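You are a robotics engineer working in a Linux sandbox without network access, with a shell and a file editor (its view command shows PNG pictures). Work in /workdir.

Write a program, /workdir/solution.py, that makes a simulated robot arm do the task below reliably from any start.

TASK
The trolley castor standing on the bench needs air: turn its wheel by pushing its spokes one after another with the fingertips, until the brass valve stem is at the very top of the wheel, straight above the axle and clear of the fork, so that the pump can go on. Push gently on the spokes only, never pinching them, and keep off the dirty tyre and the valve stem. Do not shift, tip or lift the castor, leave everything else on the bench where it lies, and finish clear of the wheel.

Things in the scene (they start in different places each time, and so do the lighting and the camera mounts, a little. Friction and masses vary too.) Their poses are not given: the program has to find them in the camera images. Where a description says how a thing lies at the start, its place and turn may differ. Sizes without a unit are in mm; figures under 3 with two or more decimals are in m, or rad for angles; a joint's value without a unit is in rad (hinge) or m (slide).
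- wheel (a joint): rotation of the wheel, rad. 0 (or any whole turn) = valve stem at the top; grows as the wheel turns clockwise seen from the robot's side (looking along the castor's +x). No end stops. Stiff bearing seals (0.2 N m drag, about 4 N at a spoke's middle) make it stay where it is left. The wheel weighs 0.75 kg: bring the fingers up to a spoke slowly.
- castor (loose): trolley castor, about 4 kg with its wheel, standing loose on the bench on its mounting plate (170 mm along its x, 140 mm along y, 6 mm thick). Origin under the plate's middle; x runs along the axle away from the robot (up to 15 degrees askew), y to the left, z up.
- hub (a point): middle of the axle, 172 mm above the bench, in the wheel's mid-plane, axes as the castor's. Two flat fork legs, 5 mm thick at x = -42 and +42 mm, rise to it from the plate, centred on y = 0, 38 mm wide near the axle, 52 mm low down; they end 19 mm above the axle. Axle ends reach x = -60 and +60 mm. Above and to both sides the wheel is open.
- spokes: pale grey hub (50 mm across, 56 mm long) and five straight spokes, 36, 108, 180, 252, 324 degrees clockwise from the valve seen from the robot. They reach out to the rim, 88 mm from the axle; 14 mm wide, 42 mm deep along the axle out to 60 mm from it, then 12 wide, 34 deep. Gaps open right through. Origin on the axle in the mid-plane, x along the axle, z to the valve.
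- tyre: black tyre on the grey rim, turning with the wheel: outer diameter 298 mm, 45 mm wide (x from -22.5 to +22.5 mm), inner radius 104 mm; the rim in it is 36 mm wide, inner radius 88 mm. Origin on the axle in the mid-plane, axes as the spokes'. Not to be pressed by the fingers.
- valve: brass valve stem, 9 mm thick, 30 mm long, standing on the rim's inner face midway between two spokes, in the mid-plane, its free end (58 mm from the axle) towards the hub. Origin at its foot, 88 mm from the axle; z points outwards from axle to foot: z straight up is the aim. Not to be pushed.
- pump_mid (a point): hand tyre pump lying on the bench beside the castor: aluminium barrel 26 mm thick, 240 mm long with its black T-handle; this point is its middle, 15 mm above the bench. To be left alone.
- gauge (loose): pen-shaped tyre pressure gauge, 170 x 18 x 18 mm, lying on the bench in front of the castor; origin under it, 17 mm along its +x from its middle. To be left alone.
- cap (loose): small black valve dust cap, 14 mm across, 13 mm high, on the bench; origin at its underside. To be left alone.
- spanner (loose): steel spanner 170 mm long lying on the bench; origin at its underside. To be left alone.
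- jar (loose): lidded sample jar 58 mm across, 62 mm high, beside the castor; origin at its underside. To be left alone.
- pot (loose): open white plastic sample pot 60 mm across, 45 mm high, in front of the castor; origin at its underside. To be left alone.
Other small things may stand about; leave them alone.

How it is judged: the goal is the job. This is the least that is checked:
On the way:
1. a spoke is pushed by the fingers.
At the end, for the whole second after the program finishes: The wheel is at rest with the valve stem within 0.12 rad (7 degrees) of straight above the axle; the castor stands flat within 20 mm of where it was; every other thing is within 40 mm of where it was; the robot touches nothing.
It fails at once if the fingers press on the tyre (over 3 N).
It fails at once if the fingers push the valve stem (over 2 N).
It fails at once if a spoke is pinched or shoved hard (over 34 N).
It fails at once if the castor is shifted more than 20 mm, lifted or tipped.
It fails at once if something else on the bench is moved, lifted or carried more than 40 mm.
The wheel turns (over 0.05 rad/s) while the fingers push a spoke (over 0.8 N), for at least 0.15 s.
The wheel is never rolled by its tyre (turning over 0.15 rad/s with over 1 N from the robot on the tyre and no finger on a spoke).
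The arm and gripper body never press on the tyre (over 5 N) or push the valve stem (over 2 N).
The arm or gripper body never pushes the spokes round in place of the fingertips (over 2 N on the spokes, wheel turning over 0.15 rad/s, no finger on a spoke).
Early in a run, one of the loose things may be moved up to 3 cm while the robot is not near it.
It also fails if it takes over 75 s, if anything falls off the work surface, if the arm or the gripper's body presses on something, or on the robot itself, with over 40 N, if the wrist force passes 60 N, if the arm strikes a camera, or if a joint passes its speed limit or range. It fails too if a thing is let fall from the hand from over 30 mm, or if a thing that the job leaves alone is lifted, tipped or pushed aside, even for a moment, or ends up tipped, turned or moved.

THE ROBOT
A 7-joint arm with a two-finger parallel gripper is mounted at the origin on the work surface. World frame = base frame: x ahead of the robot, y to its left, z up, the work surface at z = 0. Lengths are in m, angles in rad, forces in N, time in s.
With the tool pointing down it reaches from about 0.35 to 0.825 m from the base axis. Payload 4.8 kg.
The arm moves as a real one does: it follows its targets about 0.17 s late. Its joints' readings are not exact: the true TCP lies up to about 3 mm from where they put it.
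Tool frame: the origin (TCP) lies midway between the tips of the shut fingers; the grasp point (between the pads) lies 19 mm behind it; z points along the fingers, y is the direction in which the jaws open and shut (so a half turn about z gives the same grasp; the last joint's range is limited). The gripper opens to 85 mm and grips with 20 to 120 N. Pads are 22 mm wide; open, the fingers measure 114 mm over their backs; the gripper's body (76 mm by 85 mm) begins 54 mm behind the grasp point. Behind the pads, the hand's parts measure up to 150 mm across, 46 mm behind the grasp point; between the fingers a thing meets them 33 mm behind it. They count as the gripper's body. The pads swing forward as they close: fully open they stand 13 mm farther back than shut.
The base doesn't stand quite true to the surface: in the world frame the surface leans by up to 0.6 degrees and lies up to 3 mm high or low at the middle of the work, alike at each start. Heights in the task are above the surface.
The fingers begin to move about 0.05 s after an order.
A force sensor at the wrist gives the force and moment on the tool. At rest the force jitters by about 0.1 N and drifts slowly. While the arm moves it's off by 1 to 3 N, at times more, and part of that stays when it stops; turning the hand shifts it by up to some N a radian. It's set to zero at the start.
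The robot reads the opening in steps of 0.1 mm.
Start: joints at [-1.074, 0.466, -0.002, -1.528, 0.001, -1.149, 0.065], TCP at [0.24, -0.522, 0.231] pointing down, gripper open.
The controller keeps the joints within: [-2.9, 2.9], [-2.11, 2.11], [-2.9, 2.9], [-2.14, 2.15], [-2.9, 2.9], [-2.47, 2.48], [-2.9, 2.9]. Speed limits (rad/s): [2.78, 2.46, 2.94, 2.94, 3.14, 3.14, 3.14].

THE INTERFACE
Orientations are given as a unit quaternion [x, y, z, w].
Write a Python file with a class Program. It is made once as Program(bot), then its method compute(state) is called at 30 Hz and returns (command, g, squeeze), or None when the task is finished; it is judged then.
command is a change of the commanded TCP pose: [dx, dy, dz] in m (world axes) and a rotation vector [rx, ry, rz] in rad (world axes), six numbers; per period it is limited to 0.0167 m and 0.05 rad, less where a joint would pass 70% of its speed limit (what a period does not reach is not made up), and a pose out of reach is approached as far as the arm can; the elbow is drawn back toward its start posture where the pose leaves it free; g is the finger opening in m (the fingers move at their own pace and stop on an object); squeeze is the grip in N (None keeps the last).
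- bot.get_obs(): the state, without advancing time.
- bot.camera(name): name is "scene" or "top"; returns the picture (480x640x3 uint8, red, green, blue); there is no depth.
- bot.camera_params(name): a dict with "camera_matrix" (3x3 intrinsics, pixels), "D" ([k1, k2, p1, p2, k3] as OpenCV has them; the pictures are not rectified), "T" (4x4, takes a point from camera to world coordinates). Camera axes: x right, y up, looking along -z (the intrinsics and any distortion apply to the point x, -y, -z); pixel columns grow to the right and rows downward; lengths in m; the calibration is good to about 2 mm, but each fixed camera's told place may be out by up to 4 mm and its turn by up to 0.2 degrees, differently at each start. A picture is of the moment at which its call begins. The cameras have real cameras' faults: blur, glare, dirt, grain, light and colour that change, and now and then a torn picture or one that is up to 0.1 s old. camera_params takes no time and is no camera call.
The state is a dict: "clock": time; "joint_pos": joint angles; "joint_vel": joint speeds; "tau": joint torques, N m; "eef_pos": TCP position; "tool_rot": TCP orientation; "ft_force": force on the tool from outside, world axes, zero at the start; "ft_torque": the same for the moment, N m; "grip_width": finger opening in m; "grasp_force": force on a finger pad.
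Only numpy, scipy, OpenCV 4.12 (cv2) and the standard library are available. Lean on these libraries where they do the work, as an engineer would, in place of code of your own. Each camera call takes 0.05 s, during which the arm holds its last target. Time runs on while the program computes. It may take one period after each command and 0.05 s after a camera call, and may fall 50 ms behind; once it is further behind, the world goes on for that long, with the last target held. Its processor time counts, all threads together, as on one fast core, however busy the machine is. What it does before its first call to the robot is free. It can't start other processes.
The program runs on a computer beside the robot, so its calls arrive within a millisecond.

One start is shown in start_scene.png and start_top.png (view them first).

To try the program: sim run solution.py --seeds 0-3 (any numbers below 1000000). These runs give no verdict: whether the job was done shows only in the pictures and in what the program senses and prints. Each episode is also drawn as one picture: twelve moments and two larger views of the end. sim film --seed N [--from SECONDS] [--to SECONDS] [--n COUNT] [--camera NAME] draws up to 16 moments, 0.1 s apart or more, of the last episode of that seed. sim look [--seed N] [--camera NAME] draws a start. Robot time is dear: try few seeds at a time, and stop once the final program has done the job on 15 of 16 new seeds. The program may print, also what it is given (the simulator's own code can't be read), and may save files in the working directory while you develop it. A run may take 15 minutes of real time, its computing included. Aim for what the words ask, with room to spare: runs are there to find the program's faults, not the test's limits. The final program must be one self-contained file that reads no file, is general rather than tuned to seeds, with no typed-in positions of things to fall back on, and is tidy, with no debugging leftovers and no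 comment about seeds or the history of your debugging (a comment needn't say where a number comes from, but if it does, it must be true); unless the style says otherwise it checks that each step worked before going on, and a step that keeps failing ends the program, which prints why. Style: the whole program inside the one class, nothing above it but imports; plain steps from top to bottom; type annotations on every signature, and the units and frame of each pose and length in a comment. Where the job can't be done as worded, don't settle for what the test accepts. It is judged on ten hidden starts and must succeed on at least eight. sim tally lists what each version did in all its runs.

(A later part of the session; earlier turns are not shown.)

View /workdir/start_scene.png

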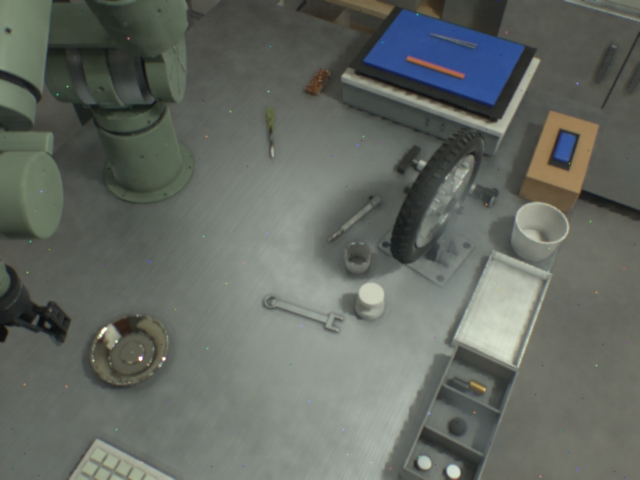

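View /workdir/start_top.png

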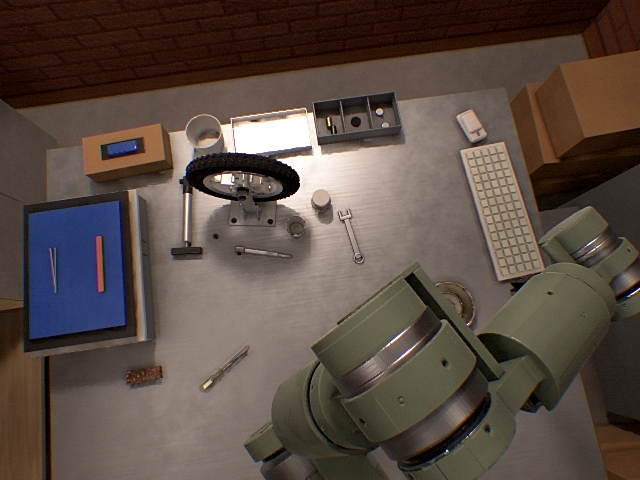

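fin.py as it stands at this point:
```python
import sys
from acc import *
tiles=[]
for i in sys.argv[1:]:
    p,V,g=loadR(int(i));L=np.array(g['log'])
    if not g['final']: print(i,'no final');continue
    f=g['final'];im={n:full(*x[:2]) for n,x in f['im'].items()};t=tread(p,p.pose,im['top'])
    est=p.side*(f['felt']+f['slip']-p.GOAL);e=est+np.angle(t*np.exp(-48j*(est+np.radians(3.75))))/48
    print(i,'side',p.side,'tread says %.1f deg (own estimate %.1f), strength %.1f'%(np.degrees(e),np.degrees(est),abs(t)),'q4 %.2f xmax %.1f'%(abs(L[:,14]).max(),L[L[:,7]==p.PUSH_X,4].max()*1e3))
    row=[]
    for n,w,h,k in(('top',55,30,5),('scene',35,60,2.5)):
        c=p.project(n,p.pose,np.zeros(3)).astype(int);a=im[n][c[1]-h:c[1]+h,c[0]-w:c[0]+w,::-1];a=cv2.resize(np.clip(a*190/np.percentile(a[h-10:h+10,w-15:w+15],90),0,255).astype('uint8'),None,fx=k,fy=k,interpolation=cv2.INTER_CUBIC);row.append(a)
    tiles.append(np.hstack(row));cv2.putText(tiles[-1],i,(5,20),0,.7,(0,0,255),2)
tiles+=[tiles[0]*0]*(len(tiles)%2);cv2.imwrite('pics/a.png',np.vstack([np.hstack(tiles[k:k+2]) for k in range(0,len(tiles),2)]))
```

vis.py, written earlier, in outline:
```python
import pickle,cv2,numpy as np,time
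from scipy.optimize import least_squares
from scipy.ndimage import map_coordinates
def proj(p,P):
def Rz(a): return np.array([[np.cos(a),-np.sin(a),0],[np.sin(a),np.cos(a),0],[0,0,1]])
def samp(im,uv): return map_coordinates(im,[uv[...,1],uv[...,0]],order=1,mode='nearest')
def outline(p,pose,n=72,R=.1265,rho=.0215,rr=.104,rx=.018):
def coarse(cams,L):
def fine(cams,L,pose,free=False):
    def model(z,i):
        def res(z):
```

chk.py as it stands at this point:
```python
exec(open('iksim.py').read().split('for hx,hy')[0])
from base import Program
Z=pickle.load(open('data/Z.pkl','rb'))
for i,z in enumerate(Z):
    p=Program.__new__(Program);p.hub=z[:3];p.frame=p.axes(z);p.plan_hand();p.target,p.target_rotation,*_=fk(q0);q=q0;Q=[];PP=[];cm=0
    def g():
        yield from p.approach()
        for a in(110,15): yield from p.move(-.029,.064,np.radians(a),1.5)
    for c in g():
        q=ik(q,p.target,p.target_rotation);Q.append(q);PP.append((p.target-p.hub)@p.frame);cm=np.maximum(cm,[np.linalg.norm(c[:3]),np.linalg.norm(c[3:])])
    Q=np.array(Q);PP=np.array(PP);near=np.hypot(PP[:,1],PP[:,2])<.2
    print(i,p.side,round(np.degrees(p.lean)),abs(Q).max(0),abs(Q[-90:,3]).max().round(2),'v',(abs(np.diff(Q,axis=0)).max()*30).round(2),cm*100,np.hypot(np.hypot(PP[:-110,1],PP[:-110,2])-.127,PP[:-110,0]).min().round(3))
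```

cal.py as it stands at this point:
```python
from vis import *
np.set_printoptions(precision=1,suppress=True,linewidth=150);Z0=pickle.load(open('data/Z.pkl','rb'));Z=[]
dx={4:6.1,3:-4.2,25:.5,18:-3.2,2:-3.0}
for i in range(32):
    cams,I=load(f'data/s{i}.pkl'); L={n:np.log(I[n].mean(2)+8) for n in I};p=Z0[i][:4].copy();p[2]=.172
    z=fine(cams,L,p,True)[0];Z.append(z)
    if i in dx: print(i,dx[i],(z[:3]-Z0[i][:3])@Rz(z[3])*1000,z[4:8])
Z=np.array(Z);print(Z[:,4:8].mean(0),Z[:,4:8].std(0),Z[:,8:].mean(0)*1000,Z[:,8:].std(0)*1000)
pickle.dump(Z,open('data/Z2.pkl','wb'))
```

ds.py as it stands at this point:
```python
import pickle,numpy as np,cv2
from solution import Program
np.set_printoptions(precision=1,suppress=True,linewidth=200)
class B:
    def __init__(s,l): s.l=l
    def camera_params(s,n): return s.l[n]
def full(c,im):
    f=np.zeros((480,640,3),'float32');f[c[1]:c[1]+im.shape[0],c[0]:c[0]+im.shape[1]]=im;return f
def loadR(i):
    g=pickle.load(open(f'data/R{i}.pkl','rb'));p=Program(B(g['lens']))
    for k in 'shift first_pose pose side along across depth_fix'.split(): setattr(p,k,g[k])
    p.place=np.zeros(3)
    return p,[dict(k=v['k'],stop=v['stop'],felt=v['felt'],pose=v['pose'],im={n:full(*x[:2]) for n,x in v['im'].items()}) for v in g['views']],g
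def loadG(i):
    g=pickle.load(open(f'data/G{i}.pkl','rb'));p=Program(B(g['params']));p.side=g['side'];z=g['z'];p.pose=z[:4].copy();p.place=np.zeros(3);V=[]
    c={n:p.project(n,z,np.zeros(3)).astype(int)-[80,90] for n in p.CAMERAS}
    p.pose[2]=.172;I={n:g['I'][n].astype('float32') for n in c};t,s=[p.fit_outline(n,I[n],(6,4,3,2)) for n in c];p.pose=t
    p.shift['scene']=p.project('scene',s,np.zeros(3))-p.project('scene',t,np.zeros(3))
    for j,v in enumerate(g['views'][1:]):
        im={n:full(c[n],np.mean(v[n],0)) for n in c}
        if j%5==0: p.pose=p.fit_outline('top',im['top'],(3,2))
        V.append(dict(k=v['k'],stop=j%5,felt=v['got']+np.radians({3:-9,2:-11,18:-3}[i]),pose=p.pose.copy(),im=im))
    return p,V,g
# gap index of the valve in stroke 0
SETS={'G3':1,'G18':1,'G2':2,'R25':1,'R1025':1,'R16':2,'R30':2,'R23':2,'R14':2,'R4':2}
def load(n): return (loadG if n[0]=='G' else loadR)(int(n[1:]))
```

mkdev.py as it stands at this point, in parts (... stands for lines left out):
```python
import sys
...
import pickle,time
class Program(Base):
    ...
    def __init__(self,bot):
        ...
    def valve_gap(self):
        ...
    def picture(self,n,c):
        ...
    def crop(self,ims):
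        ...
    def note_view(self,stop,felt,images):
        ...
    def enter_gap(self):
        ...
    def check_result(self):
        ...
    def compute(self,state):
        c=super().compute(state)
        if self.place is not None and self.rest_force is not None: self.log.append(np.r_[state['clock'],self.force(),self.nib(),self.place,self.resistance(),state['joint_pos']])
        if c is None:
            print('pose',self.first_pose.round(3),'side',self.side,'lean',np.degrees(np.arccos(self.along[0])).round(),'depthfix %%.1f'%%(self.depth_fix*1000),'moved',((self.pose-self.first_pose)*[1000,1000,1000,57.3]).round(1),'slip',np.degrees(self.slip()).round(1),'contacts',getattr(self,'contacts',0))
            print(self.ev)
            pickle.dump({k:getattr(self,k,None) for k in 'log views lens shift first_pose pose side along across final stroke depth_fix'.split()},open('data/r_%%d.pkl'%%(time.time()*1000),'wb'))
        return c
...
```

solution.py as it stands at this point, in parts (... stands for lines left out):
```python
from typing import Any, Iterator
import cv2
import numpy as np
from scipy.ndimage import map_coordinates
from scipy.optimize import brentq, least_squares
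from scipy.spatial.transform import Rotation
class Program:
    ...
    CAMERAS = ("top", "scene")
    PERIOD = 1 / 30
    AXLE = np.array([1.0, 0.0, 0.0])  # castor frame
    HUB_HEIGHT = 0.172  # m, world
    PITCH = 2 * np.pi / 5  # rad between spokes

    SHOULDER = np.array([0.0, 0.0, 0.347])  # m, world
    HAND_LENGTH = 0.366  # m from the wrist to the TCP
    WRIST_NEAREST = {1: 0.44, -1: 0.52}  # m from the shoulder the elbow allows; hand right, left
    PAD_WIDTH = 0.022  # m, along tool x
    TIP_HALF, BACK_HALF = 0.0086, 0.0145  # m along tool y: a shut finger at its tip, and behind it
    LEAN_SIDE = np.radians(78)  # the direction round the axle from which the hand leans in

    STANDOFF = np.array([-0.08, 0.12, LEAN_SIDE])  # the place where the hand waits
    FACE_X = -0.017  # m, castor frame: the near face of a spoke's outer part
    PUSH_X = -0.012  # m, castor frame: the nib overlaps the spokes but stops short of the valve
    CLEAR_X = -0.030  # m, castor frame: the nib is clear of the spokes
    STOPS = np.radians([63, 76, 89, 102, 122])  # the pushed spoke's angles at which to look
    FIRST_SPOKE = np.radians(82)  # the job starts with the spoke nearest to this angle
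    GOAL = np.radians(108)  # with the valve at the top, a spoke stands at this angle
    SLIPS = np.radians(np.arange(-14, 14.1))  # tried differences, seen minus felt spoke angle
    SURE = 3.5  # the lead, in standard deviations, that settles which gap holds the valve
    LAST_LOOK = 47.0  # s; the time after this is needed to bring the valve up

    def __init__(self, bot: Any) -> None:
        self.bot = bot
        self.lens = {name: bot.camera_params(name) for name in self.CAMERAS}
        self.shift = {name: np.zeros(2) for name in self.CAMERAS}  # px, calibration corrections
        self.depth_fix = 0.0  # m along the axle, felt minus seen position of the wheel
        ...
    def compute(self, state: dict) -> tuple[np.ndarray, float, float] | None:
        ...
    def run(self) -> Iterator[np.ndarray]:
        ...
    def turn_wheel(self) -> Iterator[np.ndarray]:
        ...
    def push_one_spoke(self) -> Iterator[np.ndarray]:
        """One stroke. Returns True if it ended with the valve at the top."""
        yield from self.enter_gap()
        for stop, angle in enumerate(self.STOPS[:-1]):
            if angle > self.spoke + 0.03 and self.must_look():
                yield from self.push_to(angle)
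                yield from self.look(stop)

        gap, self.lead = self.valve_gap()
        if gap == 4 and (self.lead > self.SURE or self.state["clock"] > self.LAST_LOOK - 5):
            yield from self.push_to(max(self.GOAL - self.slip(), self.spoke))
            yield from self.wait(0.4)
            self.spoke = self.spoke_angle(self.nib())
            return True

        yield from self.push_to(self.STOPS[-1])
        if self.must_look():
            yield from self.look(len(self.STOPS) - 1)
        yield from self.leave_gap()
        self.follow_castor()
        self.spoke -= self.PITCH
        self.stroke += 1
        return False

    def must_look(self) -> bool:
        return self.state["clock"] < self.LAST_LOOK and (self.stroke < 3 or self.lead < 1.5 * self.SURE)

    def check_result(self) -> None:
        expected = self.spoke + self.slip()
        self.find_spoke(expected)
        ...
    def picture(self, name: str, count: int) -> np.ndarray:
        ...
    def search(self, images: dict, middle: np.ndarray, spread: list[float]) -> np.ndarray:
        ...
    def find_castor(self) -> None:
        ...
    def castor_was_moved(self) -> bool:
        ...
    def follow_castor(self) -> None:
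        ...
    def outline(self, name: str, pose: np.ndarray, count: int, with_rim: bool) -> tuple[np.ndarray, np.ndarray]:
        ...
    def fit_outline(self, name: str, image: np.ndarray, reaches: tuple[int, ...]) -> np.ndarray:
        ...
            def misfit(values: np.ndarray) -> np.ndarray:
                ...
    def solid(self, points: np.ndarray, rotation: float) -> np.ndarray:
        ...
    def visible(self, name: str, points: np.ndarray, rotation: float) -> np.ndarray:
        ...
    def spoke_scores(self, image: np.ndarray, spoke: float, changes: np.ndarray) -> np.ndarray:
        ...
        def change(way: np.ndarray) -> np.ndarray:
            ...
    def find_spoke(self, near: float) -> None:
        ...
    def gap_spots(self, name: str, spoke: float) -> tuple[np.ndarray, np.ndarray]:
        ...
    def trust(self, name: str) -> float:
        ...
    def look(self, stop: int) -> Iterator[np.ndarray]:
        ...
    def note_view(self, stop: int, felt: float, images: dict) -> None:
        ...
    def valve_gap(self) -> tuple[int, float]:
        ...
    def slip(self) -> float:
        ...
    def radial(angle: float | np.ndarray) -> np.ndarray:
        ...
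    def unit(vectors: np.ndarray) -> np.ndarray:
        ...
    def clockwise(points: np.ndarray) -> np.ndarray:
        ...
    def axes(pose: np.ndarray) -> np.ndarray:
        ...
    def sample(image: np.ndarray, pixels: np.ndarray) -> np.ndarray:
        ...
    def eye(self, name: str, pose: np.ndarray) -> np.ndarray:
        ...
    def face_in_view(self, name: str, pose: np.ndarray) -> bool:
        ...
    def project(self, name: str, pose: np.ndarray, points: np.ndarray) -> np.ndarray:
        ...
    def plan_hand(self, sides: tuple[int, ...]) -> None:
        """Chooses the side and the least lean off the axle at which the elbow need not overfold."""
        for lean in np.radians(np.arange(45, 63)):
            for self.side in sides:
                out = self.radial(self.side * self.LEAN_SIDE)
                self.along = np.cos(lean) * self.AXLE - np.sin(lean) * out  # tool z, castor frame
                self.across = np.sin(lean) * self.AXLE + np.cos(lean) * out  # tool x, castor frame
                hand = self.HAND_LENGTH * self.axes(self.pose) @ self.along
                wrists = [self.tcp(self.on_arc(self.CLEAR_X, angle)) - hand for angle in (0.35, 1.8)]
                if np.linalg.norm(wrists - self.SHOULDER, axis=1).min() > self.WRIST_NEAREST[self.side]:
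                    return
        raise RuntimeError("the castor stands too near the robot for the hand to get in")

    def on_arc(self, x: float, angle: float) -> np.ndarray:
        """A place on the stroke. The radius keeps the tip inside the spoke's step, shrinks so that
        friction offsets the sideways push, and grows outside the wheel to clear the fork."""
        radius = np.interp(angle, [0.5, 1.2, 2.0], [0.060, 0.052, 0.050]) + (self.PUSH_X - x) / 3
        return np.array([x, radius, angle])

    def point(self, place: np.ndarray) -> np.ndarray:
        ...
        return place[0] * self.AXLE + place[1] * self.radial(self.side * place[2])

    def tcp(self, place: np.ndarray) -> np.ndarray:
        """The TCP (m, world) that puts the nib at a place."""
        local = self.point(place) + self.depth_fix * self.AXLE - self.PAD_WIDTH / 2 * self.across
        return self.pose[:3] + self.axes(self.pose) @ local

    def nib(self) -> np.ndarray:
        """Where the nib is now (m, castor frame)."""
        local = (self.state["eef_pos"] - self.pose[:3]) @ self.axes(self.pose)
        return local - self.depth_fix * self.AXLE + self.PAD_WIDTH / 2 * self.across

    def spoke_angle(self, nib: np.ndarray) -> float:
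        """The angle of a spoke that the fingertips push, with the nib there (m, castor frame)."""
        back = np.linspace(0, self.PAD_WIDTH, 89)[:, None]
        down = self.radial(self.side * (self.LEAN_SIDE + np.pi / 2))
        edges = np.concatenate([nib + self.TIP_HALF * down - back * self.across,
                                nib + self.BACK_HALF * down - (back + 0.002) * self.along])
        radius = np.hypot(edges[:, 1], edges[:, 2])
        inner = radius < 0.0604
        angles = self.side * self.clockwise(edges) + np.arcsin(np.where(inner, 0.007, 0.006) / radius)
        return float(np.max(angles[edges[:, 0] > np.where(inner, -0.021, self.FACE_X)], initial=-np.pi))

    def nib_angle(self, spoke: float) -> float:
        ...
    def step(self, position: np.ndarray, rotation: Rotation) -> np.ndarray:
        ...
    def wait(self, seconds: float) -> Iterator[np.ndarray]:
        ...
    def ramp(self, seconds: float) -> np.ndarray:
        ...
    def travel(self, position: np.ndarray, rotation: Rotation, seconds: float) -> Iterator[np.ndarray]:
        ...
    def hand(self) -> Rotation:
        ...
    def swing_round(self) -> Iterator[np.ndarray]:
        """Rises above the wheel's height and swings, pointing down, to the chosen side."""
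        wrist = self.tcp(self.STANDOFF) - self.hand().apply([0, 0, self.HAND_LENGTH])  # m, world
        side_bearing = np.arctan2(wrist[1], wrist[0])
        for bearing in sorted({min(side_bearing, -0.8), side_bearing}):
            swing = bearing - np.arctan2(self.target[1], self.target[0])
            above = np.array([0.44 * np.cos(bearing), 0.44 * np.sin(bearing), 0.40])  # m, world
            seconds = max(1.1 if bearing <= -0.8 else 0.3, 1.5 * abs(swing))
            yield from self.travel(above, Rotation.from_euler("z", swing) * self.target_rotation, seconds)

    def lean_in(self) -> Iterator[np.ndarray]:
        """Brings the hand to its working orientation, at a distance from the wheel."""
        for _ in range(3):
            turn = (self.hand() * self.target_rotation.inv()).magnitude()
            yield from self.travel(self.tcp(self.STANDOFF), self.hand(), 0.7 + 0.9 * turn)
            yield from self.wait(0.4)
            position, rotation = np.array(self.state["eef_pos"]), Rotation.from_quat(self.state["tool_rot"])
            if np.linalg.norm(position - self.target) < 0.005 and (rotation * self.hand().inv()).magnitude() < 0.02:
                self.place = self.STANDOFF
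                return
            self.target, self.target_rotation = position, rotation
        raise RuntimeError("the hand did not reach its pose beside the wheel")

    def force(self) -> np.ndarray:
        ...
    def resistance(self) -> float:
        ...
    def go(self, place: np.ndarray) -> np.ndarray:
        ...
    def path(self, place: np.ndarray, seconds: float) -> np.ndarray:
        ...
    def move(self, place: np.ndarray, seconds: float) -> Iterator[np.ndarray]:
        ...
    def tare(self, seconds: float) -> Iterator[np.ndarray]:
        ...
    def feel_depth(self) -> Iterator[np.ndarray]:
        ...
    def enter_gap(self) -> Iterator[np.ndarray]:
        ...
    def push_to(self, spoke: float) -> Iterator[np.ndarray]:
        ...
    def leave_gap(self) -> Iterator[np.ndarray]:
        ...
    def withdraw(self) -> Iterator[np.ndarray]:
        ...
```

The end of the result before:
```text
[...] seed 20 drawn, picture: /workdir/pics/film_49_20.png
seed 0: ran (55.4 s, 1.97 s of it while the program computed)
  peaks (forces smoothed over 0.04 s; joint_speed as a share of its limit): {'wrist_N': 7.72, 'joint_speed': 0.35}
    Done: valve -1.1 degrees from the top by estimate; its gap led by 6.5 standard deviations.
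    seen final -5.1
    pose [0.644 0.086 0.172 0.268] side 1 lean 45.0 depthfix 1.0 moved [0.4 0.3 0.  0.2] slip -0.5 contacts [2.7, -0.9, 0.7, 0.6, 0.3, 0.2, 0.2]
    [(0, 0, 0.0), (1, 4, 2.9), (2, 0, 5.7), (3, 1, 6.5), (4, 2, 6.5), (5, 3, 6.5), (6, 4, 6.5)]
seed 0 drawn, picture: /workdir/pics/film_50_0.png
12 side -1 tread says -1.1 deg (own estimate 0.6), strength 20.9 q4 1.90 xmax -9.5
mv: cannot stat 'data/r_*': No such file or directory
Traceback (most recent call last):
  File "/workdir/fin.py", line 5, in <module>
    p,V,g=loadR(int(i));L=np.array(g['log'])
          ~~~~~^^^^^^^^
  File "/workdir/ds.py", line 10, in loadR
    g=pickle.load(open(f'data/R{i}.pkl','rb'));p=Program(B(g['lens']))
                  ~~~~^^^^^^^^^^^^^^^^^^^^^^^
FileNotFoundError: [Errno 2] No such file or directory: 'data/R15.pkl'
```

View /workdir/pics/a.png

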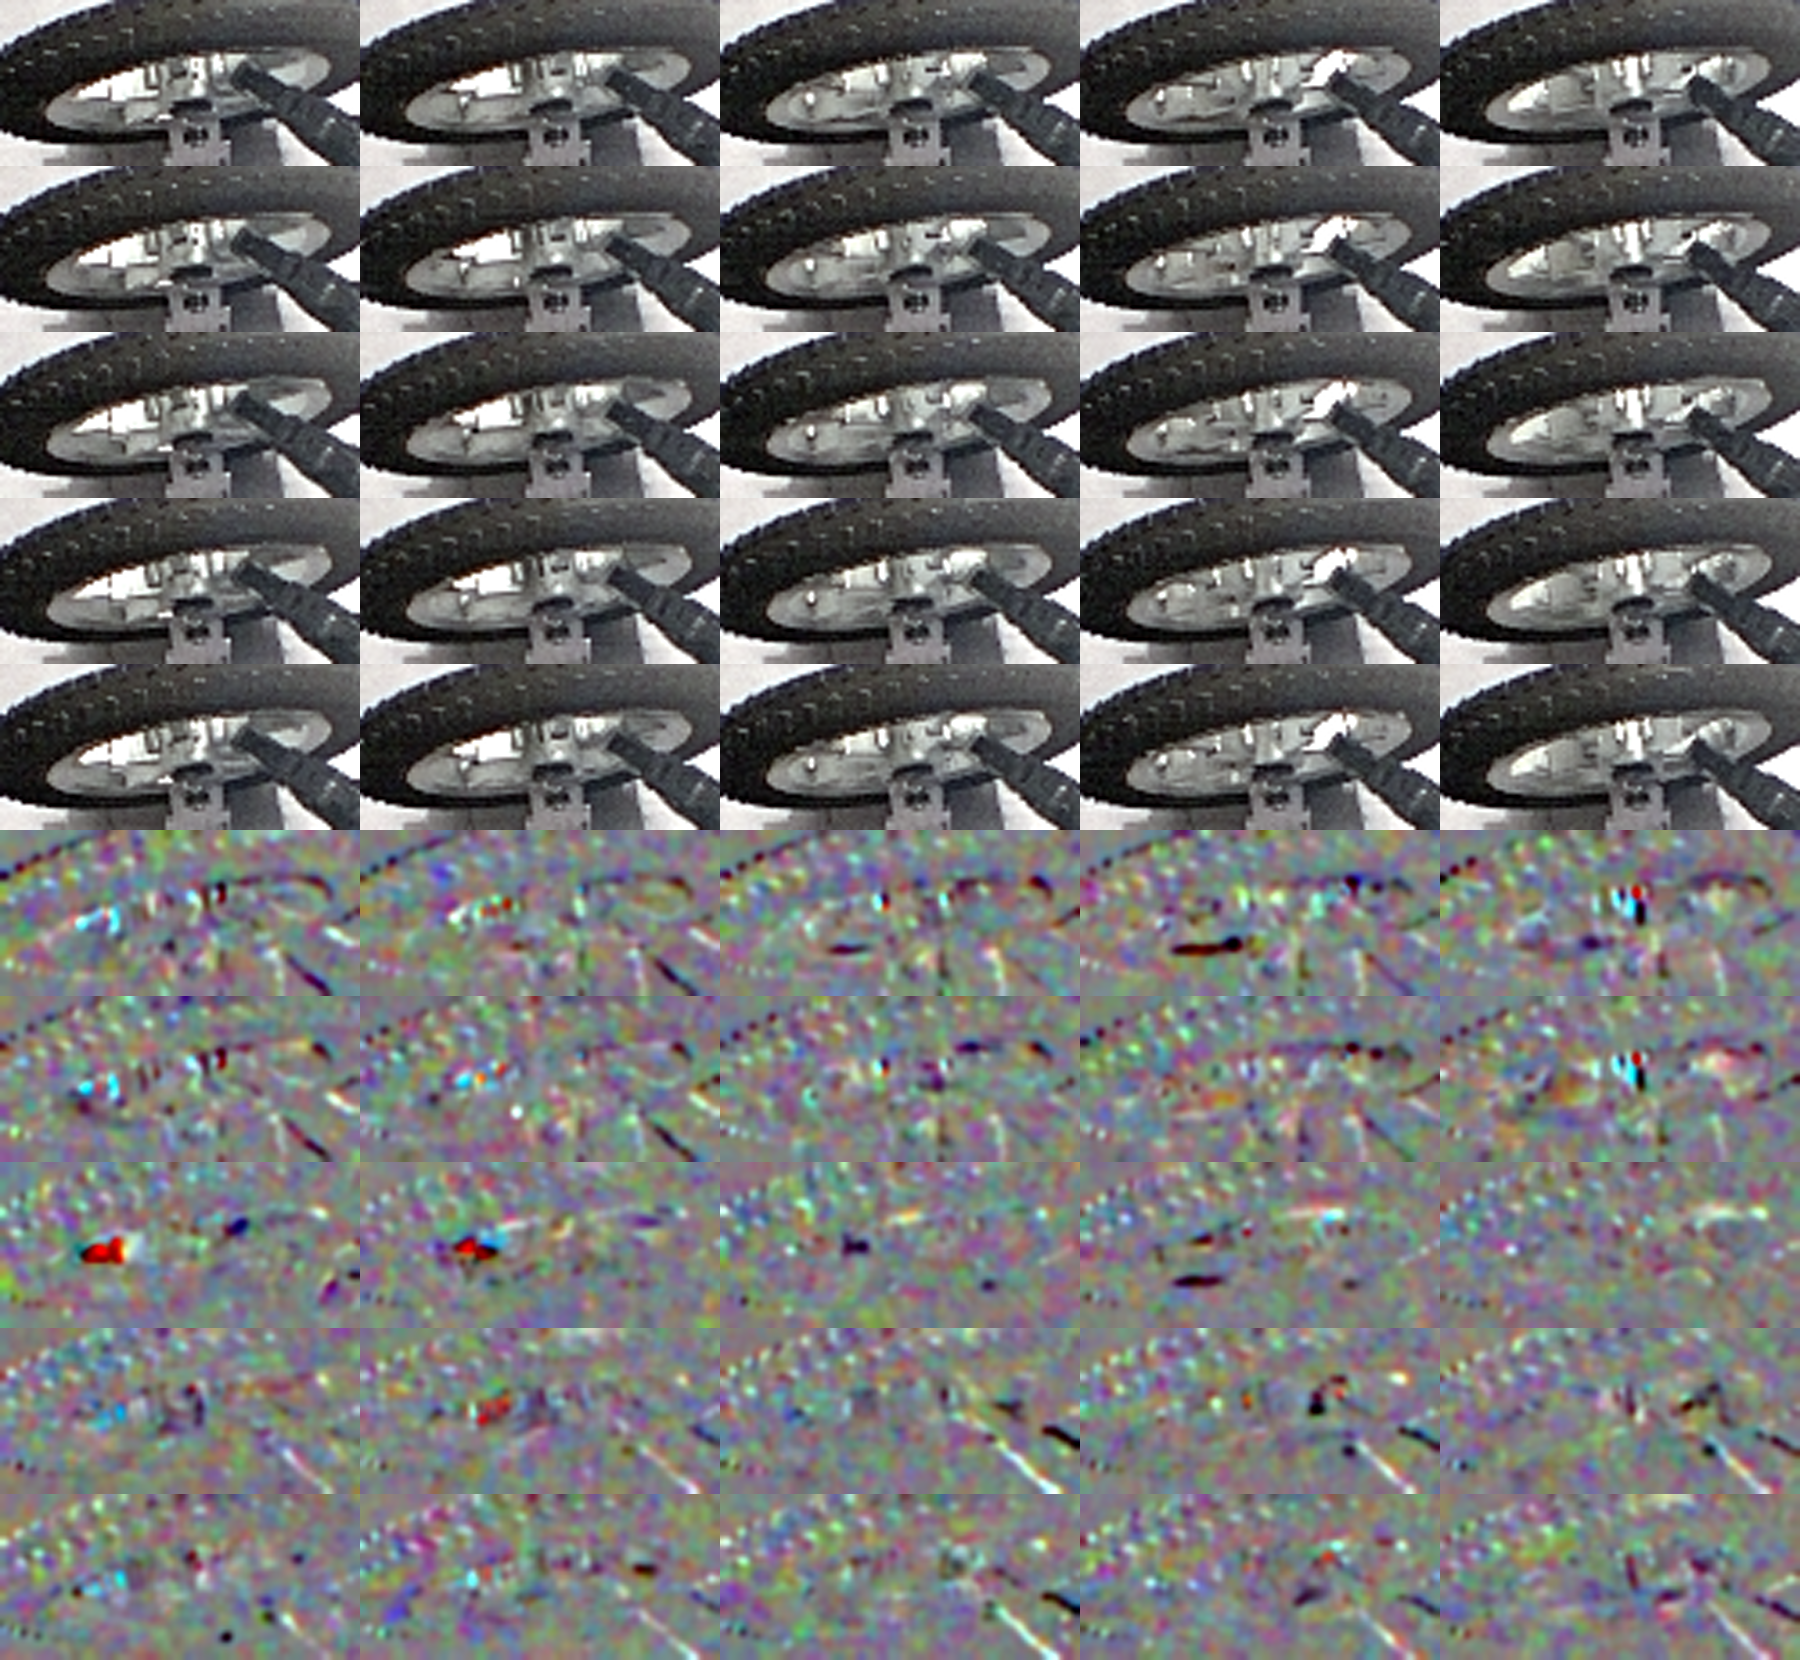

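```bash
cd /workdir; python3 fin.py 12 20 0; sim film --seed 15 --from 5.5 --to 7.86 --n 6 --camera scene; ls -t pics | head -3
```

View /workdir/pics/film_48_15.png

```text
12 side -1 tread says -1.1 deg (own estimate 0.6), strength 20.9 q4 1.90 xmax -9.5
20 side -1 tread says -1.3 deg (own estimate 1.5), strength 19.9 q4 1.90 xmax -9.4
0 side 1 tread says -2.8 deg (own estimate -1.1), strength 47.7 q4 1.89 xmax -9.6
picture: /workdir/pics/part_0_15.png
part_0_15.png
a.png
film_50_0.png
```

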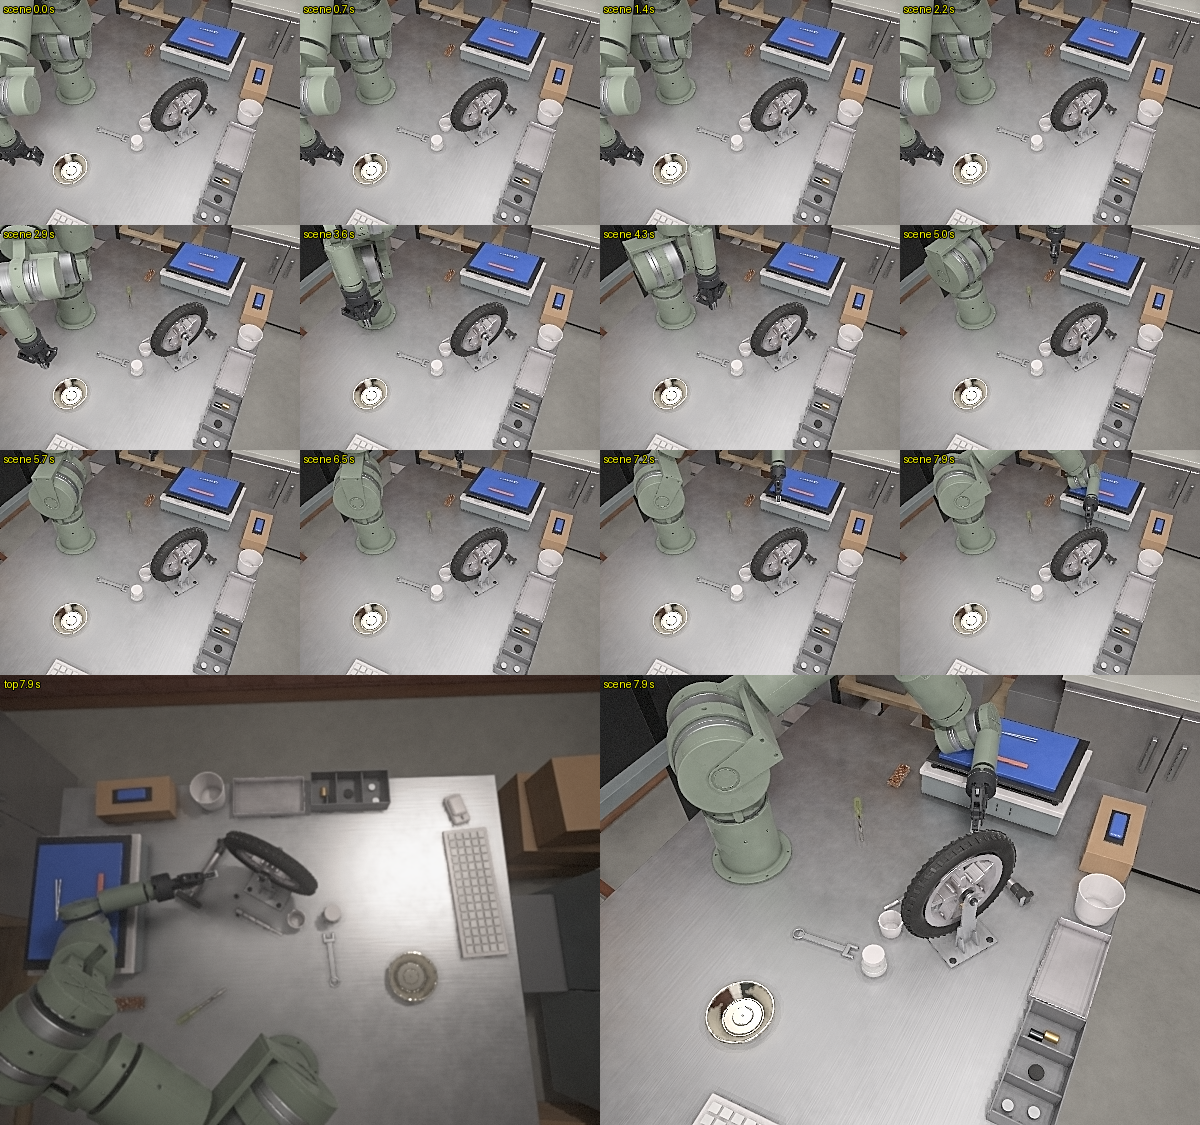

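```bash
cd /workdir; cat > box.py <<'E'
from vis import *
np.set_printoptions(precision=3,suppress=True,linewidth=170)
from scipy.optimize import minimize_scalar
for i in (1,3,4,5,15,18):
    cams,I=load(f'data/s{i}.pkl');C={}
    for n in cams:
        im=I[n];m=((im[...,2]>1.5*im[...,0])&(im[...,2]>40)).astype('uint8');c=max(cv2.findContours(m,0,1)[0],key=cv2.contourArea);q=cv2.approxPolyDP(cv2.convexHull(c),6,True).astype('float32')
        u=cv2.undistortPoints(q,cams[n]['camera_matrix'],cams[n]['D']).reshape(-1,2);C[n]=np.c_[u[:,0],-u[:,1],-np.ones(len(u))]@cams[n]['T'][:3,:3].T
    def at(n,z): o=cams[n]['T'][:3,3];return (o+C[n]*((z-o[2])/C[n][:,2:]))[:,:2]
    f=lambda z:np.sort(np.linalg.norm(at('top',z)[:,None]-at('scene',z),axis=2).min(1))[:3].sum()
    z=minimize_scalar(f,bounds=(0,.25),method='bounded').x;print(i,round(z,3),at('top',z).ravel())
exec(open('iksim.py').read().split('for hx,hy')[0]);np.set_printoptions(precision=3)
for i in (12,20,0):
    L=np.array(pickle.load(open(f'data/R{i}.pkl','rb'))['log']);k=L[:,6].argmin();ps=fk(L[k,11:])[3];print(i,L[k,11:],'j5 axis pt',ps[5]-0,'wrist',ps[6],fk(L[k,11:])[2][3:,5])
E
python3 box.py; python3 -c "
import cv2
a=cv2.imread('pics/film_48_15.png')[675:900,850:1130];b=cv2.imread('pics/film_40_4.png')[800:1030,730:1010][:225]
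cv2.imwrite('pics/b.png',cv2.resize(cv2.hconcat([a,b]),None,fx=3,fy=3,interpolation=cv2.INTER_CUBIC))"
```

View /workdir/pics/b.png

```text
1 0.135 [0.692 0.464 0.349 0.463 0.352 0.713 0.692 0.711]
3 0.135 [0.683 0.7   0.679 0.459 0.35  0.463 0.352 0.708]
4 0.157 [0.684 0.451 0.352 0.447 0.351 0.69  0.678 0.691]
5 0.149 [0.689 0.454 0.352 0.454 0.353 0.696 0.691 0.697]
15 0.15 [0.687 0.455 0.352 0.452 0.35  0.699 0.684 0.699]
18 0.147 [0.688 0.456 0.352 0.452 0.356 0.701 0.691 0.697]
12 [ 1.102  1.171 -0.425 -1.76  -0.919 -1.191  1.251] j5 axis pt [0.388 0.394 0.225] wrist [0.388 0.394 0.225] [0.853 0.324 0.409]
20 [ 0.969  1.181 -0.449 -1.761 -0.913 -1.166  1.247] j5 axis pt [0.44  0.331 0.226] wrist [0.44  0.331 0.226] [0.887 0.203 0.416]
0 [-0.898  0.964  0.455 -1.75   1.227 -1.164 -1.157] j5 axis pt [ 0.454 -0.273  0.216] wrist [ 0.454 -0.273  0.216] [-0.77   0.362 -0.526]
```

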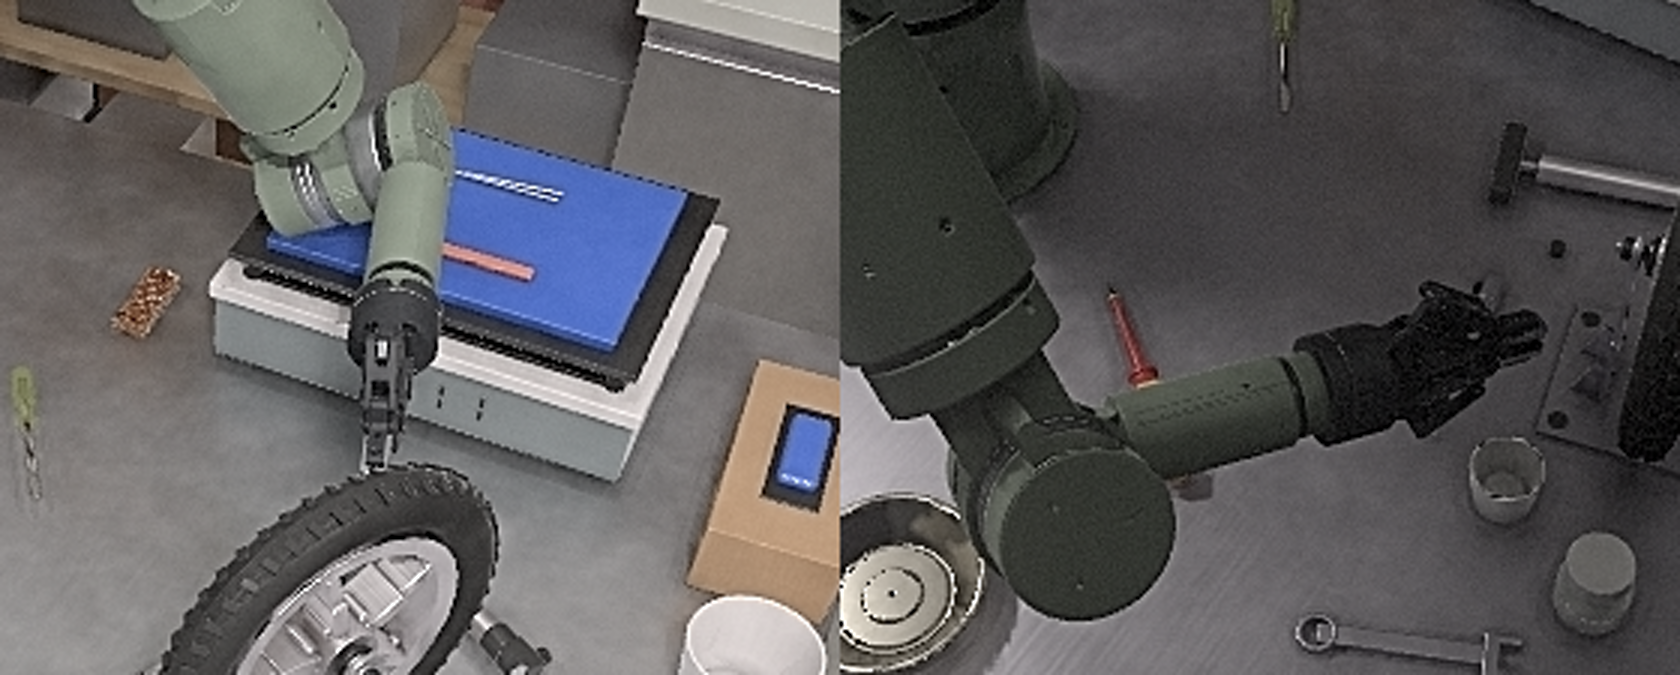

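```bash
cd /workdir; python3 - <<'E'
s=open('/workdir/solution.py').read()
def cut(a,b,new):
    global s
    i=s.index(a);j=s.index(b,i);s=s[:i]+new+s[j:]
def rep(a,b):
    global s
    assert a in s,a
    s=s.replace(a,b)
cut("    WRIST_NEAREST =","    PAD_WIDTH",'''    # For the hand on the right (1) and on the left (-1) of the wheel:
    WRIST_RANGE = {1: (0.435, 0.78), -1: (0.495, 0.78)}  # m from the shoulder, as the elbow allows
    WRIST_RISE = {1: 0.055, -1: 0.13}  # m above the fingertips, to clear the things on the bench
''')
cut("    LEAN_SIDE =","    FACE_X","\n")
cut("        \"\"\"Chooses the side and","    def on_arc",'''        """Chooses the side, and the lean off the axle nearest to 47 degrees, that the arm can reach."""
        for lean in np.radians(sorted(range(36, 63), key=lambda degrees: abs(degrees - 47))):
            for self.side in sides:
                self.lean_from = np.arccos(self.WRIST_RISE[self.side] / (self.HAND_LENGTH * np.sin(lean)))
                self.standoff = np.array([-0.08, 0.12, self.lean_from])  # the place where the hand waits
                out = self.radial(self.side * self.lean_from)
                self.along = np.cos(lean) * self.AXLE - np.sin(lean) * out  # tool z, castor frame
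                self.across = np.sin(lean) * self.AXLE + np.cos(lean) * out  # tool x, castor frame
                places = [self.on_arc(self.CLEAR_X, 0.3), self.on_arc(self.CLEAR_X, 1.8), self.standoff]
                reaches = [np.linalg.norm(self.wrist(place) - self.SHOULDER) for place in places]
                nearest, farthest = self.WRIST_RANGE[self.side]
                if nearest < min(reaches) and max(reaches) < farthest:
                    return
        raise RuntimeError("the hand cannot get at the spokes where the castor stands")

''')
rep("    def nib(self)",'''    def wrist(self, place: np.ndarray) -> np.ndarray:
        """The wrist (m, world) with the nib at a place."""
        return self.tcp(place) - self.HAND_LENGTH * self.axes(self.pose) @ self.along

    def nib(self)''')
rep('''        wrist = self.tcp(self.STANDOFF) - self.hand().apply([0, 0, self.HAND_LENGTH])  # m, world
''','''        wrist = self.wrist(self.standoff)
''')
rep("self.STANDOFF","self.standoff");rep("self.LEAN_SIDE","self.lean_from")
rep('> 69:','> 67.5:')
cut("            yield from self.push_to(max(self.GOAL","            return True",'''            yield from self.push_home()
''')
rep("    def must_look(",'''    def push_home(self) -> Iterator[np.ndarray]:
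        """Pushes the spoke to the goal, and makes up for what the arm falls short."""
        goal = self.GOAL - self.slip()
        yield from self.push_to(max(goal, self.spoke))
        yield from self.wait(0.35)
        short = goal - self.spoke_angle(self.nib())
        if short > 0.012:
            yield from self.push_to(self.spoke + short)
            yield from self.wait(0.3)
        self.spoke = self.spoke_angle(self.nib())

    def must_look(''')
rep("LAST_LOOK = 47.0","LAST_LOOK = 46.5")
open('/workdir/solution.py','w').write(s)
E
sed -i "s/side along across final/side along across lean_from final/" mkdev.py; sed -i "s/    p.place=np.zeros(3)$/    p.place=np.zeros(3);p.lean_from=g.get('lean_from',np.radians(78))/" ds.py
cat > chk.py <<'E'
exec(open('iksim.py').read().split('for hx,hy')[0].replace('*.02','*.03'))
from solution import Program
import itertools
Z=[z[:4] for z in pickle.load(open('data/Z2.pkl','rb'))][:0]+[np.array([x,y,.172,np.radians(a)]) for x,y,a in itertools.product((.535,.6,.69),(-.17,0,.14),(-32,-20,-8,4,28))]
for z in Z:
    p=Program.__new__(Program);p.pose=z;p.depth_fix=0;p.rest_force=None
    try:p.plan_hand((1,-1))
    except RuntimeError: print(z,'none');continue
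    p.target,p.target_rotation,*_=fk(q0);q=q0;Q=[];PP=[];cm=0;low=1;lo2=1
    def g():
        yield from p.swing_round()
        yield from p.lean_in()
        for a in(80,108,15,108): yield from p.move(p.on_arc(-.03,np.radians(a)),1)
    for c in g():
        q=ik(q,p.target,p.target_rotation);Q.append(q);PP.append((p.target-z[:3])@p.axes(z));cm=np.maximum(cm,[np.linalg.norm(c[:3]),np.linalg.norm(c[3:])])
        P,O,J,ps=fk(q);p.state=dict(eef_pos=P,tool_rot=O.as_quat());a=J[3:,5];w=ps[6];h=w-.115*a*1;l=min(h[2],w[2])-.055*np.sqrt(1-a[2]**2);low=min(low,l)
    Q=np.array(Q);PP=np.array(PP)
    print(z[:2],round(np.degrees(z[3])),p.side,round(np.degrees(np.arccos(p.along[0]))),round(np.degrees(p.lean_from)),abs(Q).max(0),abs(Q[-120:,3]).max().round(2),'v',(abs(np.diff(Q,axis=0)).max()*30).round(1),cm*100,'tyre',np.hypot(np.hypot(PP[:-120,1],PP[:-120,2])-.127,PP[:-120,0]).min().round(3),'low',round(low,3))
E
python3 chk.py
```

```text
[ 0.54 -0.17] -32 -1 52 63 [1.07 0.84 0.96 2.15 1.25 1.6  1.62] 2.12 v 1.7 [1.54 3.79] tyre 0.09 low 0.2
[ 0.54 -0.17] -20 1 57 80 [1.59 0.94 0.44 2.03 1.24 1.47 1.25] 2.03 v 1.2 [1.11 3.91] tyre 0.09 low 0.158
[ 0.54 -0.17] -8 1 47 78 [1.59 0.95 0.49 2.   1.19 1.46 1.23] 2.0 v 1.2 [1.08 3.93] tyre 0.089 low 0.159
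[ 0.54 -0.17] 4 1 47 78 [1.55 1.01 0.62 1.82 0.97 1.5  1.01] 1.82 v 1.0 [1.04 3.95] tyre 0.089 low 0.166
[ 0.54 -0.17] 28 1 46 78 [1.37 1.19 0.76 1.6  0.64 1.84 0.74] 1.43 v 0.9 [1.07 3.96] tyre 0.089 low 0.177
[0.54 0.  ] -32 -1 47 61 [1.07 0.91 1.15 2.05 1.07 1.75 1.6 ] 1.94 v 1.8 [1.54 3.87] tyre 0.089 low 0.192
[0.54 0.  ] -20 -1 50 62 [1.07 0.83 1.25 2.17 1.21 1.69 1.68] 2.15 v 1.9 [1.54 3.78] tyre 0.09 low 0.203
[0.54 0.  ] -8 -1 62 66 [1.07 0.82 1.25 2.19 1.19 1.7  1.58] 2.15 v 1.9 [1.54 3.81] tyre 0.091 low 0.206
[0.54 0.  ] 4 1 53 79 [1.39 0.95 0.59 2.07 1.14 1.46 1.21] 2.07 v 1.2 [1.07 3.9 ] tyre 0.09 low 0.159
[0.54 0.  ] 28 1 47 78 [1.29 1.04 0.74 1.8  0.82 1.54 0.91] 1.8 v 1.0 [1.22 3.97] tyre 0.089 low 0.169
[0.54 0.14] -32 -1 47 61 [1.07 1.06 1.24 1.93 0.96 1.91 1.46] 1.58 v 1.8 [1.54 3.91] tyre 0.089 low 0.181
[0.54 0.14] -20 -1 47 61 [1.07 0.93 1.37 2.03 1.08 1.8  1.58] 1.87 v 2.1 [1.53 3.87] tyre 0.089 low 0.19
[0.54 0.14] -8 -1 47 61 [1.07 0.84 1.73 2.2  1.28 1.74 1.71] 2.14 v 3.5 [1.53 3.84] tyre 0.089 low 0.203
[0.54 0.14] 4 -1 57 65 [1.07 1.59 2.14 2.22 0.47 1.46 1.01] 2.22 v 5.1 [1.54 3.79] tyre 0.09 low 0.154
[0.54 0.14] 28 1 47 78 [1.17 1.   0.79 2.03 1.03 1.46 1.08] 2.03 v 1.1 [1.32 3.9 ] tyre 0.089 low 0.164
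[ 0.6  -0.17] -32 -1 47 61 [1.07 0.87 0.92 2.1  1.38 1.55 1.61] 2.05 v 1.7 [1.54 3.76] tyre 0.089 low 0.194
[ 0.6  -0.17] -20 1 52 79 [1.49 0.94 0.4  2.01 1.42 1.46 1.32] 2.01 v 1.2 [1.11 3.86] tyre 0.09 low 0.157
[ 0.6  -0.17] -8 1 47 78 [1.51 0.97 0.55 1.91 1.25 1.46 1.17] 1.91 v 1.1 [1.07 3.84] tyre 0.089 low 0.161
[ 0.6  -0.17] 4 1 47 78 [1.48 1.05 0.68 1.73 0.98 1.46 0.93] 1.73 v 1.0 [1.03 3.86] tyre 0.089 low 0.169
[ 0.6  -0.17] 28 1 40 76 [1.34 1.2  0.79 1.6  0.7  1.72 0.73] 1.41 v 0.9 [1.1  3.91] tyre 0.088 low 0.179
[0.6 0. ] -32 -1 47 61 [1.07 0.99 1.08 1.97 1.09 1.73 1.47] 1.76 v 1.7 [1.53 3.83] tyre 0.089 low 0.182
[0.6 0. ] -20 -1 47 61 [1.07 0.86 1.15 2.12 1.33 1.65 1.63] 2.06 v 1.9 [1.54 3.78] tyre 0.089 low 0.195
[0.6 0. ] -8 -1 54 64 [1.07 0.82 1.2  2.21 1.42 1.63 1.61] 2.17 v 1.9 [1.53 3.72] tyre 0.09 low 0.202
[0.6 0. ] 4 1 47 78 [1.32 0.96 0.57 2.04 1.3  1.46 1.27] 2.04 v 1.2 [1.14 3.85] tyre 0.089 low 0.158
[0.6 0. ] 28 1 47 78 [1.22 1.1  0.79 1.67 0.8  1.52 0.8 ] 1.67 v 0.9 [1.32 3.89] tyre 0.089 low 0.174
[0.6  0.14] -32 -1 47 61 [1.07 1.15 1.17 1.88 1.03 1.9  1.32] 1.41 v 1.7 [1.53 3.87] tyre 0.089 low 0.172
[0.6  0.14] -20 -1 47 61 [1.07 1.   1.25 1.97 1.13 1.78 1.46] 1.72 v 1.9 [1.54 3.82] tyre 0.089 low 0.181
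[0.6  0.14] -8 -1 47 61 [1.07 0.88 1.37 2.11 1.35 1.69 1.6 ] 2.02 v 2.1 [1.54 3.77] tyre 0.089 low 0.193
[0.6  0.14] 4 -1 51 63 [1.07 0.82 1.51 2.24 1.5  1.66 1.64] 2.2 v 2.5 [1.54 3.69] tyre 0.09 low 0.202
[0.6  0.14] 28 1 47 78 [1.12 1.05 0.84 1.89 0.98 1.46 0.94] 1.89 v 1.0 [1.32 3.9 ] tyre 0.089 low 0.168
[ 0.69 -0.17] -32 -1 47 61 [1.07 1.   0.86 1.95 1.32 1.52 1.41] 1.75 v 1.5 [1.53 3.67] tyre 0.089 low 0.178
[ 0.69 -0.17] -20 1 47 78 [1.33 0.96 0.36 1.93 1.64 1.46 1.36] 1.93 v 1.4 [1.14 3.85] tyre 0.089 low 0.156
[ 0.69 -0.17] -8 1 47 78 [1.42 1.03 0.65 1.78 1.26 1.46 1.05] 1.78 v 1.1 [1.14 3.82] tyre 0.089 low 0.164
[ 0.69 -0.17] 4 1 47 78 [1.39 1.12 0.76 1.6  0.95 1.46 0.79] 1.58 v 0.9 [1.12 3.84] tyre 0.089 low 0.174
[ 0.69 -0.17  0.17  0.49] none
[0.69 0.  ] -32 -1 47 61 [1.07 1.13 1.   1.88 1.15 1.71 1.26] 1.47 v 1.5 [1.54 3.78] tyre 0.089 low 0.169
[0.69 0.  ] -20 -1 47 61 [1.07 0.97 1.04 1.99 1.35 1.6  1.45] 1.8 v 1.6 [1.55 3.72] tyre 0.089 low 0.181
[0.69 0.  ] -8 1 47 78 [1.15 0.95 0.38 2.02 1.67 1.46 1.43] 2.02 v 1.4 [1.3  3.85] tyre 0.089 low 0.155
[0.69 0.  ] 4 1 47 78 [1.25 1.01 0.7  1.87 1.28 1.46 1.11] 1.87 v 1.1 [1.31 3.83] tyre 0.089 low 0.162
[0.69 0.  ] 28 1 47 78 [1.13 1.19 0.85 1.63 0.74 1.53 0.65] 1.44 v 1.0 [1.32 3.87] tyre 0.089 low 0.18
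[0.69 0.14] -32 -1 39 56 [1.07 1.2  1.12 1.88 1.18 1.75 1.32] 1.34 v 1.7 [1.55 3.81] tyre 0.088 low 0.164
[0.69 0.14] -20 -1 47 61 [1.07 1.13 1.14 1.9  1.2  1.73 1.27] 1.46 v 1.7 [1.53 3.75] tyre 0.089 low 0.169
[0.69 0.14] -8 -1 47 61 [1.07 0.96 1.19 2.01 1.41 1.63 1.44] 1.8 v 1.8 [1.53 3.7 ] tyre 0.089 low 0.18
[0.69 0.14] 4 1 47 78 [1.07 0.96 0.48 2.   1.64 1.46 1.4 ] 2.0 v 1.4 [1.59 3.85] tyre 0.089 low 0.156
[0.69 0.14] 28 1 47 78 [1.07 1.13 0.9  1.66 0.88 1.46 0.76] 1.66 v 0.9 [1.57 3.83] tyre 0.089 low 0.176
```

```bash
cd /workdir; cat > nul.py <<'E'
exec(open('iksim.py').read().split('for hx,hy')[0])
for f in ('G18','G2'):
  g=pickle.load(open(f'data/{f}.pkl','rb'));S_=[l[0] for l in g['log']][:700];Q=np.array([s['joint_pos'] for s in S_])
  for W in ([1]*7,[0,1,1,1,1,1,1],[0,1,1,1,1,1,0],[0,0,1,0,0,0,0],[0,1,1,1,0,0,0],[0,0,1,0,1,0,0]):
    o=[]
    for k in(.003,.01,.03,.1):
        q=Q[0].copy();E=[]
        for s,qq in zip(S_[::2],Q[::2]):
            for _ in range(2):
                P,O,J,_=fk(q);e=np.r_[s['eef_pos']-P,(R.from_quat(s['tool_rot'])*O.inv()).as_rotvec()];Ji=np.linalg.pinv(J);q=q+Ji@e+(np.eye(7)-Ji@J)@((q0-q)*W)*k
            E.append(abs(q-qq).max())
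        o.append(np.mean(E))
    print(f,W,np.array(o))
E
python3 nul.py
```

```text
G18 [1, 1, 1, 1, 1, 1, 1] [0.76 0.63 0.58 0.56]
G18 [0, 1, 1, 1, 1, 1, 1] [0.45 0.17 0.32 0.42]
G18 [0, 1, 1, 1, 1, 1, 0] [0.52 0.14 0.05 0.13]
G18 [0, 0, 1, 0, 0, 0, 0] [0.73 0.47 0.32 0.34]
G18 [0, 1, 1, 1, 0, 0, 0] [0.67 0.42 0.32 0.37]
G18 [0, 0, 1, 0, 1, 0, 0] [0.65 0.23 0.2  0.35]
G2 [1, 1, 1, 1, 1, 1, 1] [0.08 0.15 0.17 0.18]
G2 [0, 1, 1, 1, 1, 1, 1] [0.07 0.15 0.19 0.21]
G2 [0, 1, 1, 1, 1, 1, 0] [0.02 0.01 0.02 0.03]
G2 [0, 0, 1, 0, 0, 0, 0] [0.13 0.23 0.29 0.31]
G2 [0, 1, 1, 1, 0, 0, 0] [0.15 0.25 0.3  0.32]
G2 [0, 0, 1, 0, 1, 0, 0] [0.02 0.02 0.03 0.04]
```

```bash
cd /workdir; sed -i "1s/.*/exec(open('iksim.py').read().split('for hx,hy')[0].replace('(q0-q)*.02','((q0-q)*[0,1,1,1,1,1,0])*.006'))/" chk.py; sed -i 's/-1: (0.495, 0.78)/-1: (0.50, 0.78)/; s/-1: 0.13}/-1: 0.145}/' solution.py; python3 chk.py | grep -e ' -1 ' -e none -e ' 1 5' -e ' 1 6'
```

```text
[ 0.54 -0.17] -32 -1 54 61 [1.07 0.96 0.49 2.01 1.06 1.46 1.47] 1.97 v 1.3 [1.54 3.72] tyre 0.09 low 0.199
[ 0.54 -0.17] -20 1 57 80 [1.52 0.93 0.4  2.04 1.23 1.47 1.26] 2.04 v 1.2 [1.11 3.91] tyre 0.09 low 0.158
[0.54 0.  ] -32 -1 47 57 [1.07 1.   0.55 1.92 0.93 1.59 1.5 ] 1.84 v 1.3 [1.54 3.82] tyre 0.089 low 0.193
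[0.54 0.  ] -20 -1 51 59 [1.07 0.95 0.57 2.02 1.02 1.5  1.53] 1.98 v 1.4 [1.53 3.78] tyre 0.09 low 0.199
[ 0.54  0.    0.17 -0.14] none
[0.54 0.  ] 4 1 53 79 [1.25 0.93 0.4  2.04 1.17 1.46 1.26] 2.04 v 1.2 [1.07 3.9 ] tyre 0.09 low 0.158
[0.54 0.14] -32 -1 47 57 [1.07 1.11 0.58 1.79 0.87 1.81 1.4 ] 1.51 v 1.3 [1.53 3.88] tyre 0.089 low 0.187
[0.54 0.14] -20 -1 47 57 [1.16 1.03 0.6  1.88 0.94 1.64 1.46] 1.75 v 1.3 [1.53 3.83] tyre 0.089 low 0.19
[0.54 0.14] -8 -1 47 57 [1.24 0.95 0.62 2.03 1.08 1.5  1.58] 1.98 v 1.4 [1.54 3.78] tyre 0.089 low 0.199
[0.54 0.14] 4 -1 58 62 [1.25 0.94 0.63 2.05 1.07 1.5  1.46] 1.99 v 1.4 [1.54 3.77] tyre 0.09 low 0.201
[ 0.6  -0.17] -32 -1 47 57 [1.07 0.98 0.48 2.   1.21 1.46 1.54] 1.94 v 1.4 [1.53 3.68] tyre 0.089 low 0.197
[ 0.6  -0.17] -20 1 52 79 [1.44 0.94 0.4  2.03 1.41 1.46 1.32] 2.03 v 1.2 [1.11 3.86] tyre 0.09 low 0.157
[0.6 0. ] -32 -1 47 57 [1.07 1.07 0.54 1.85 0.98 1.59 1.4 ] 1.68 v 1.3 [1.53 3.77] tyre 0.089 low 0.187
[0.6 0. ] -20 -1 47 57 [1.07 0.98 0.55 1.99 1.14 1.46 1.53] 1.92 v 1.4 [1.53 3.71] tyre 0.089 low 0.196
[0.6 0. ] -8 -1 56 61 [1.07 0.96 0.56 2.04 1.18 1.46 1.46] 1.97 v 1.4 [1.53 3.7 ] tyre 0.09 low 0.2
[0.6  0.14] -32 -1 47 57 [1.07 1.18 0.57 1.76 0.94 1.82 1.29] 1.36 v 1.2 [1.53 3.84] tyre 0.089 low 0.182
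[0.6  0.14] -20 -1 47 57 [1.07 1.09 0.59 1.83 1.   1.62 1.36] 1.61 v 1.3 [1.54 3.77] tyre 0.089 low 0.185
[0.6  0.14] -8 -1 47 57 [1.14 1.   0.6  1.96 1.13 1.46 1.5 ] 1.86 v 1.4 [1.53 3.7 ] tyre 0.089 low 0.193
[0.6  0.14] 4 -1 53 60 [1.16 0.95 0.61 2.06 1.25 1.46 1.51] 1.98 v 1.4 [1.54 3.67] tyre 0.09 low 0.201
[ 0.69 -0.17] -32 -1 47 57 [1.07 1.09 0.46 1.85 1.18 1.46 1.36] 1.67 v 1.3 [1.55 3.65] tyre 0.089 low 0.185
[ 0.69 -0.17  0.17  0.49] none
[0.69 0.  ] -32 -1 47 57 [1.07 1.17 0.52 1.77 1.05 1.61 1.24] 1.42 v 1.2 [1.53 3.78] tyre 0.089 low 0.179
[0.69 0.  ] -20 -1 47 57 [1.07 1.08 0.53 1.87 1.17 1.46 1.38] 1.69 v 1.3 [1.54 3.7 ] tyre 0.089 low 0.186
[0.69 0.14] -32 -1 41 53 [1.07 1.24 0.55 1.75 1.06 1.71 1.27] 1.26 v 1.3 [1.54 3.84] tyre 0.089 low 0.175
[0.69 0.14] -20 -1 47 57 [1.07 1.19 0.56 1.77 1.08 1.61 1.22] 1.39 v 1.2 [1.53 3.75] tyre 0.089 low 0.178
[0.69 0.14] -8 -1 47 57 [1.07 1.09 0.57 1.87 1.2  1.46 1.36] 1.67 v 1.3 [1.54 3.68] tyre 0.089 low 0.185
```

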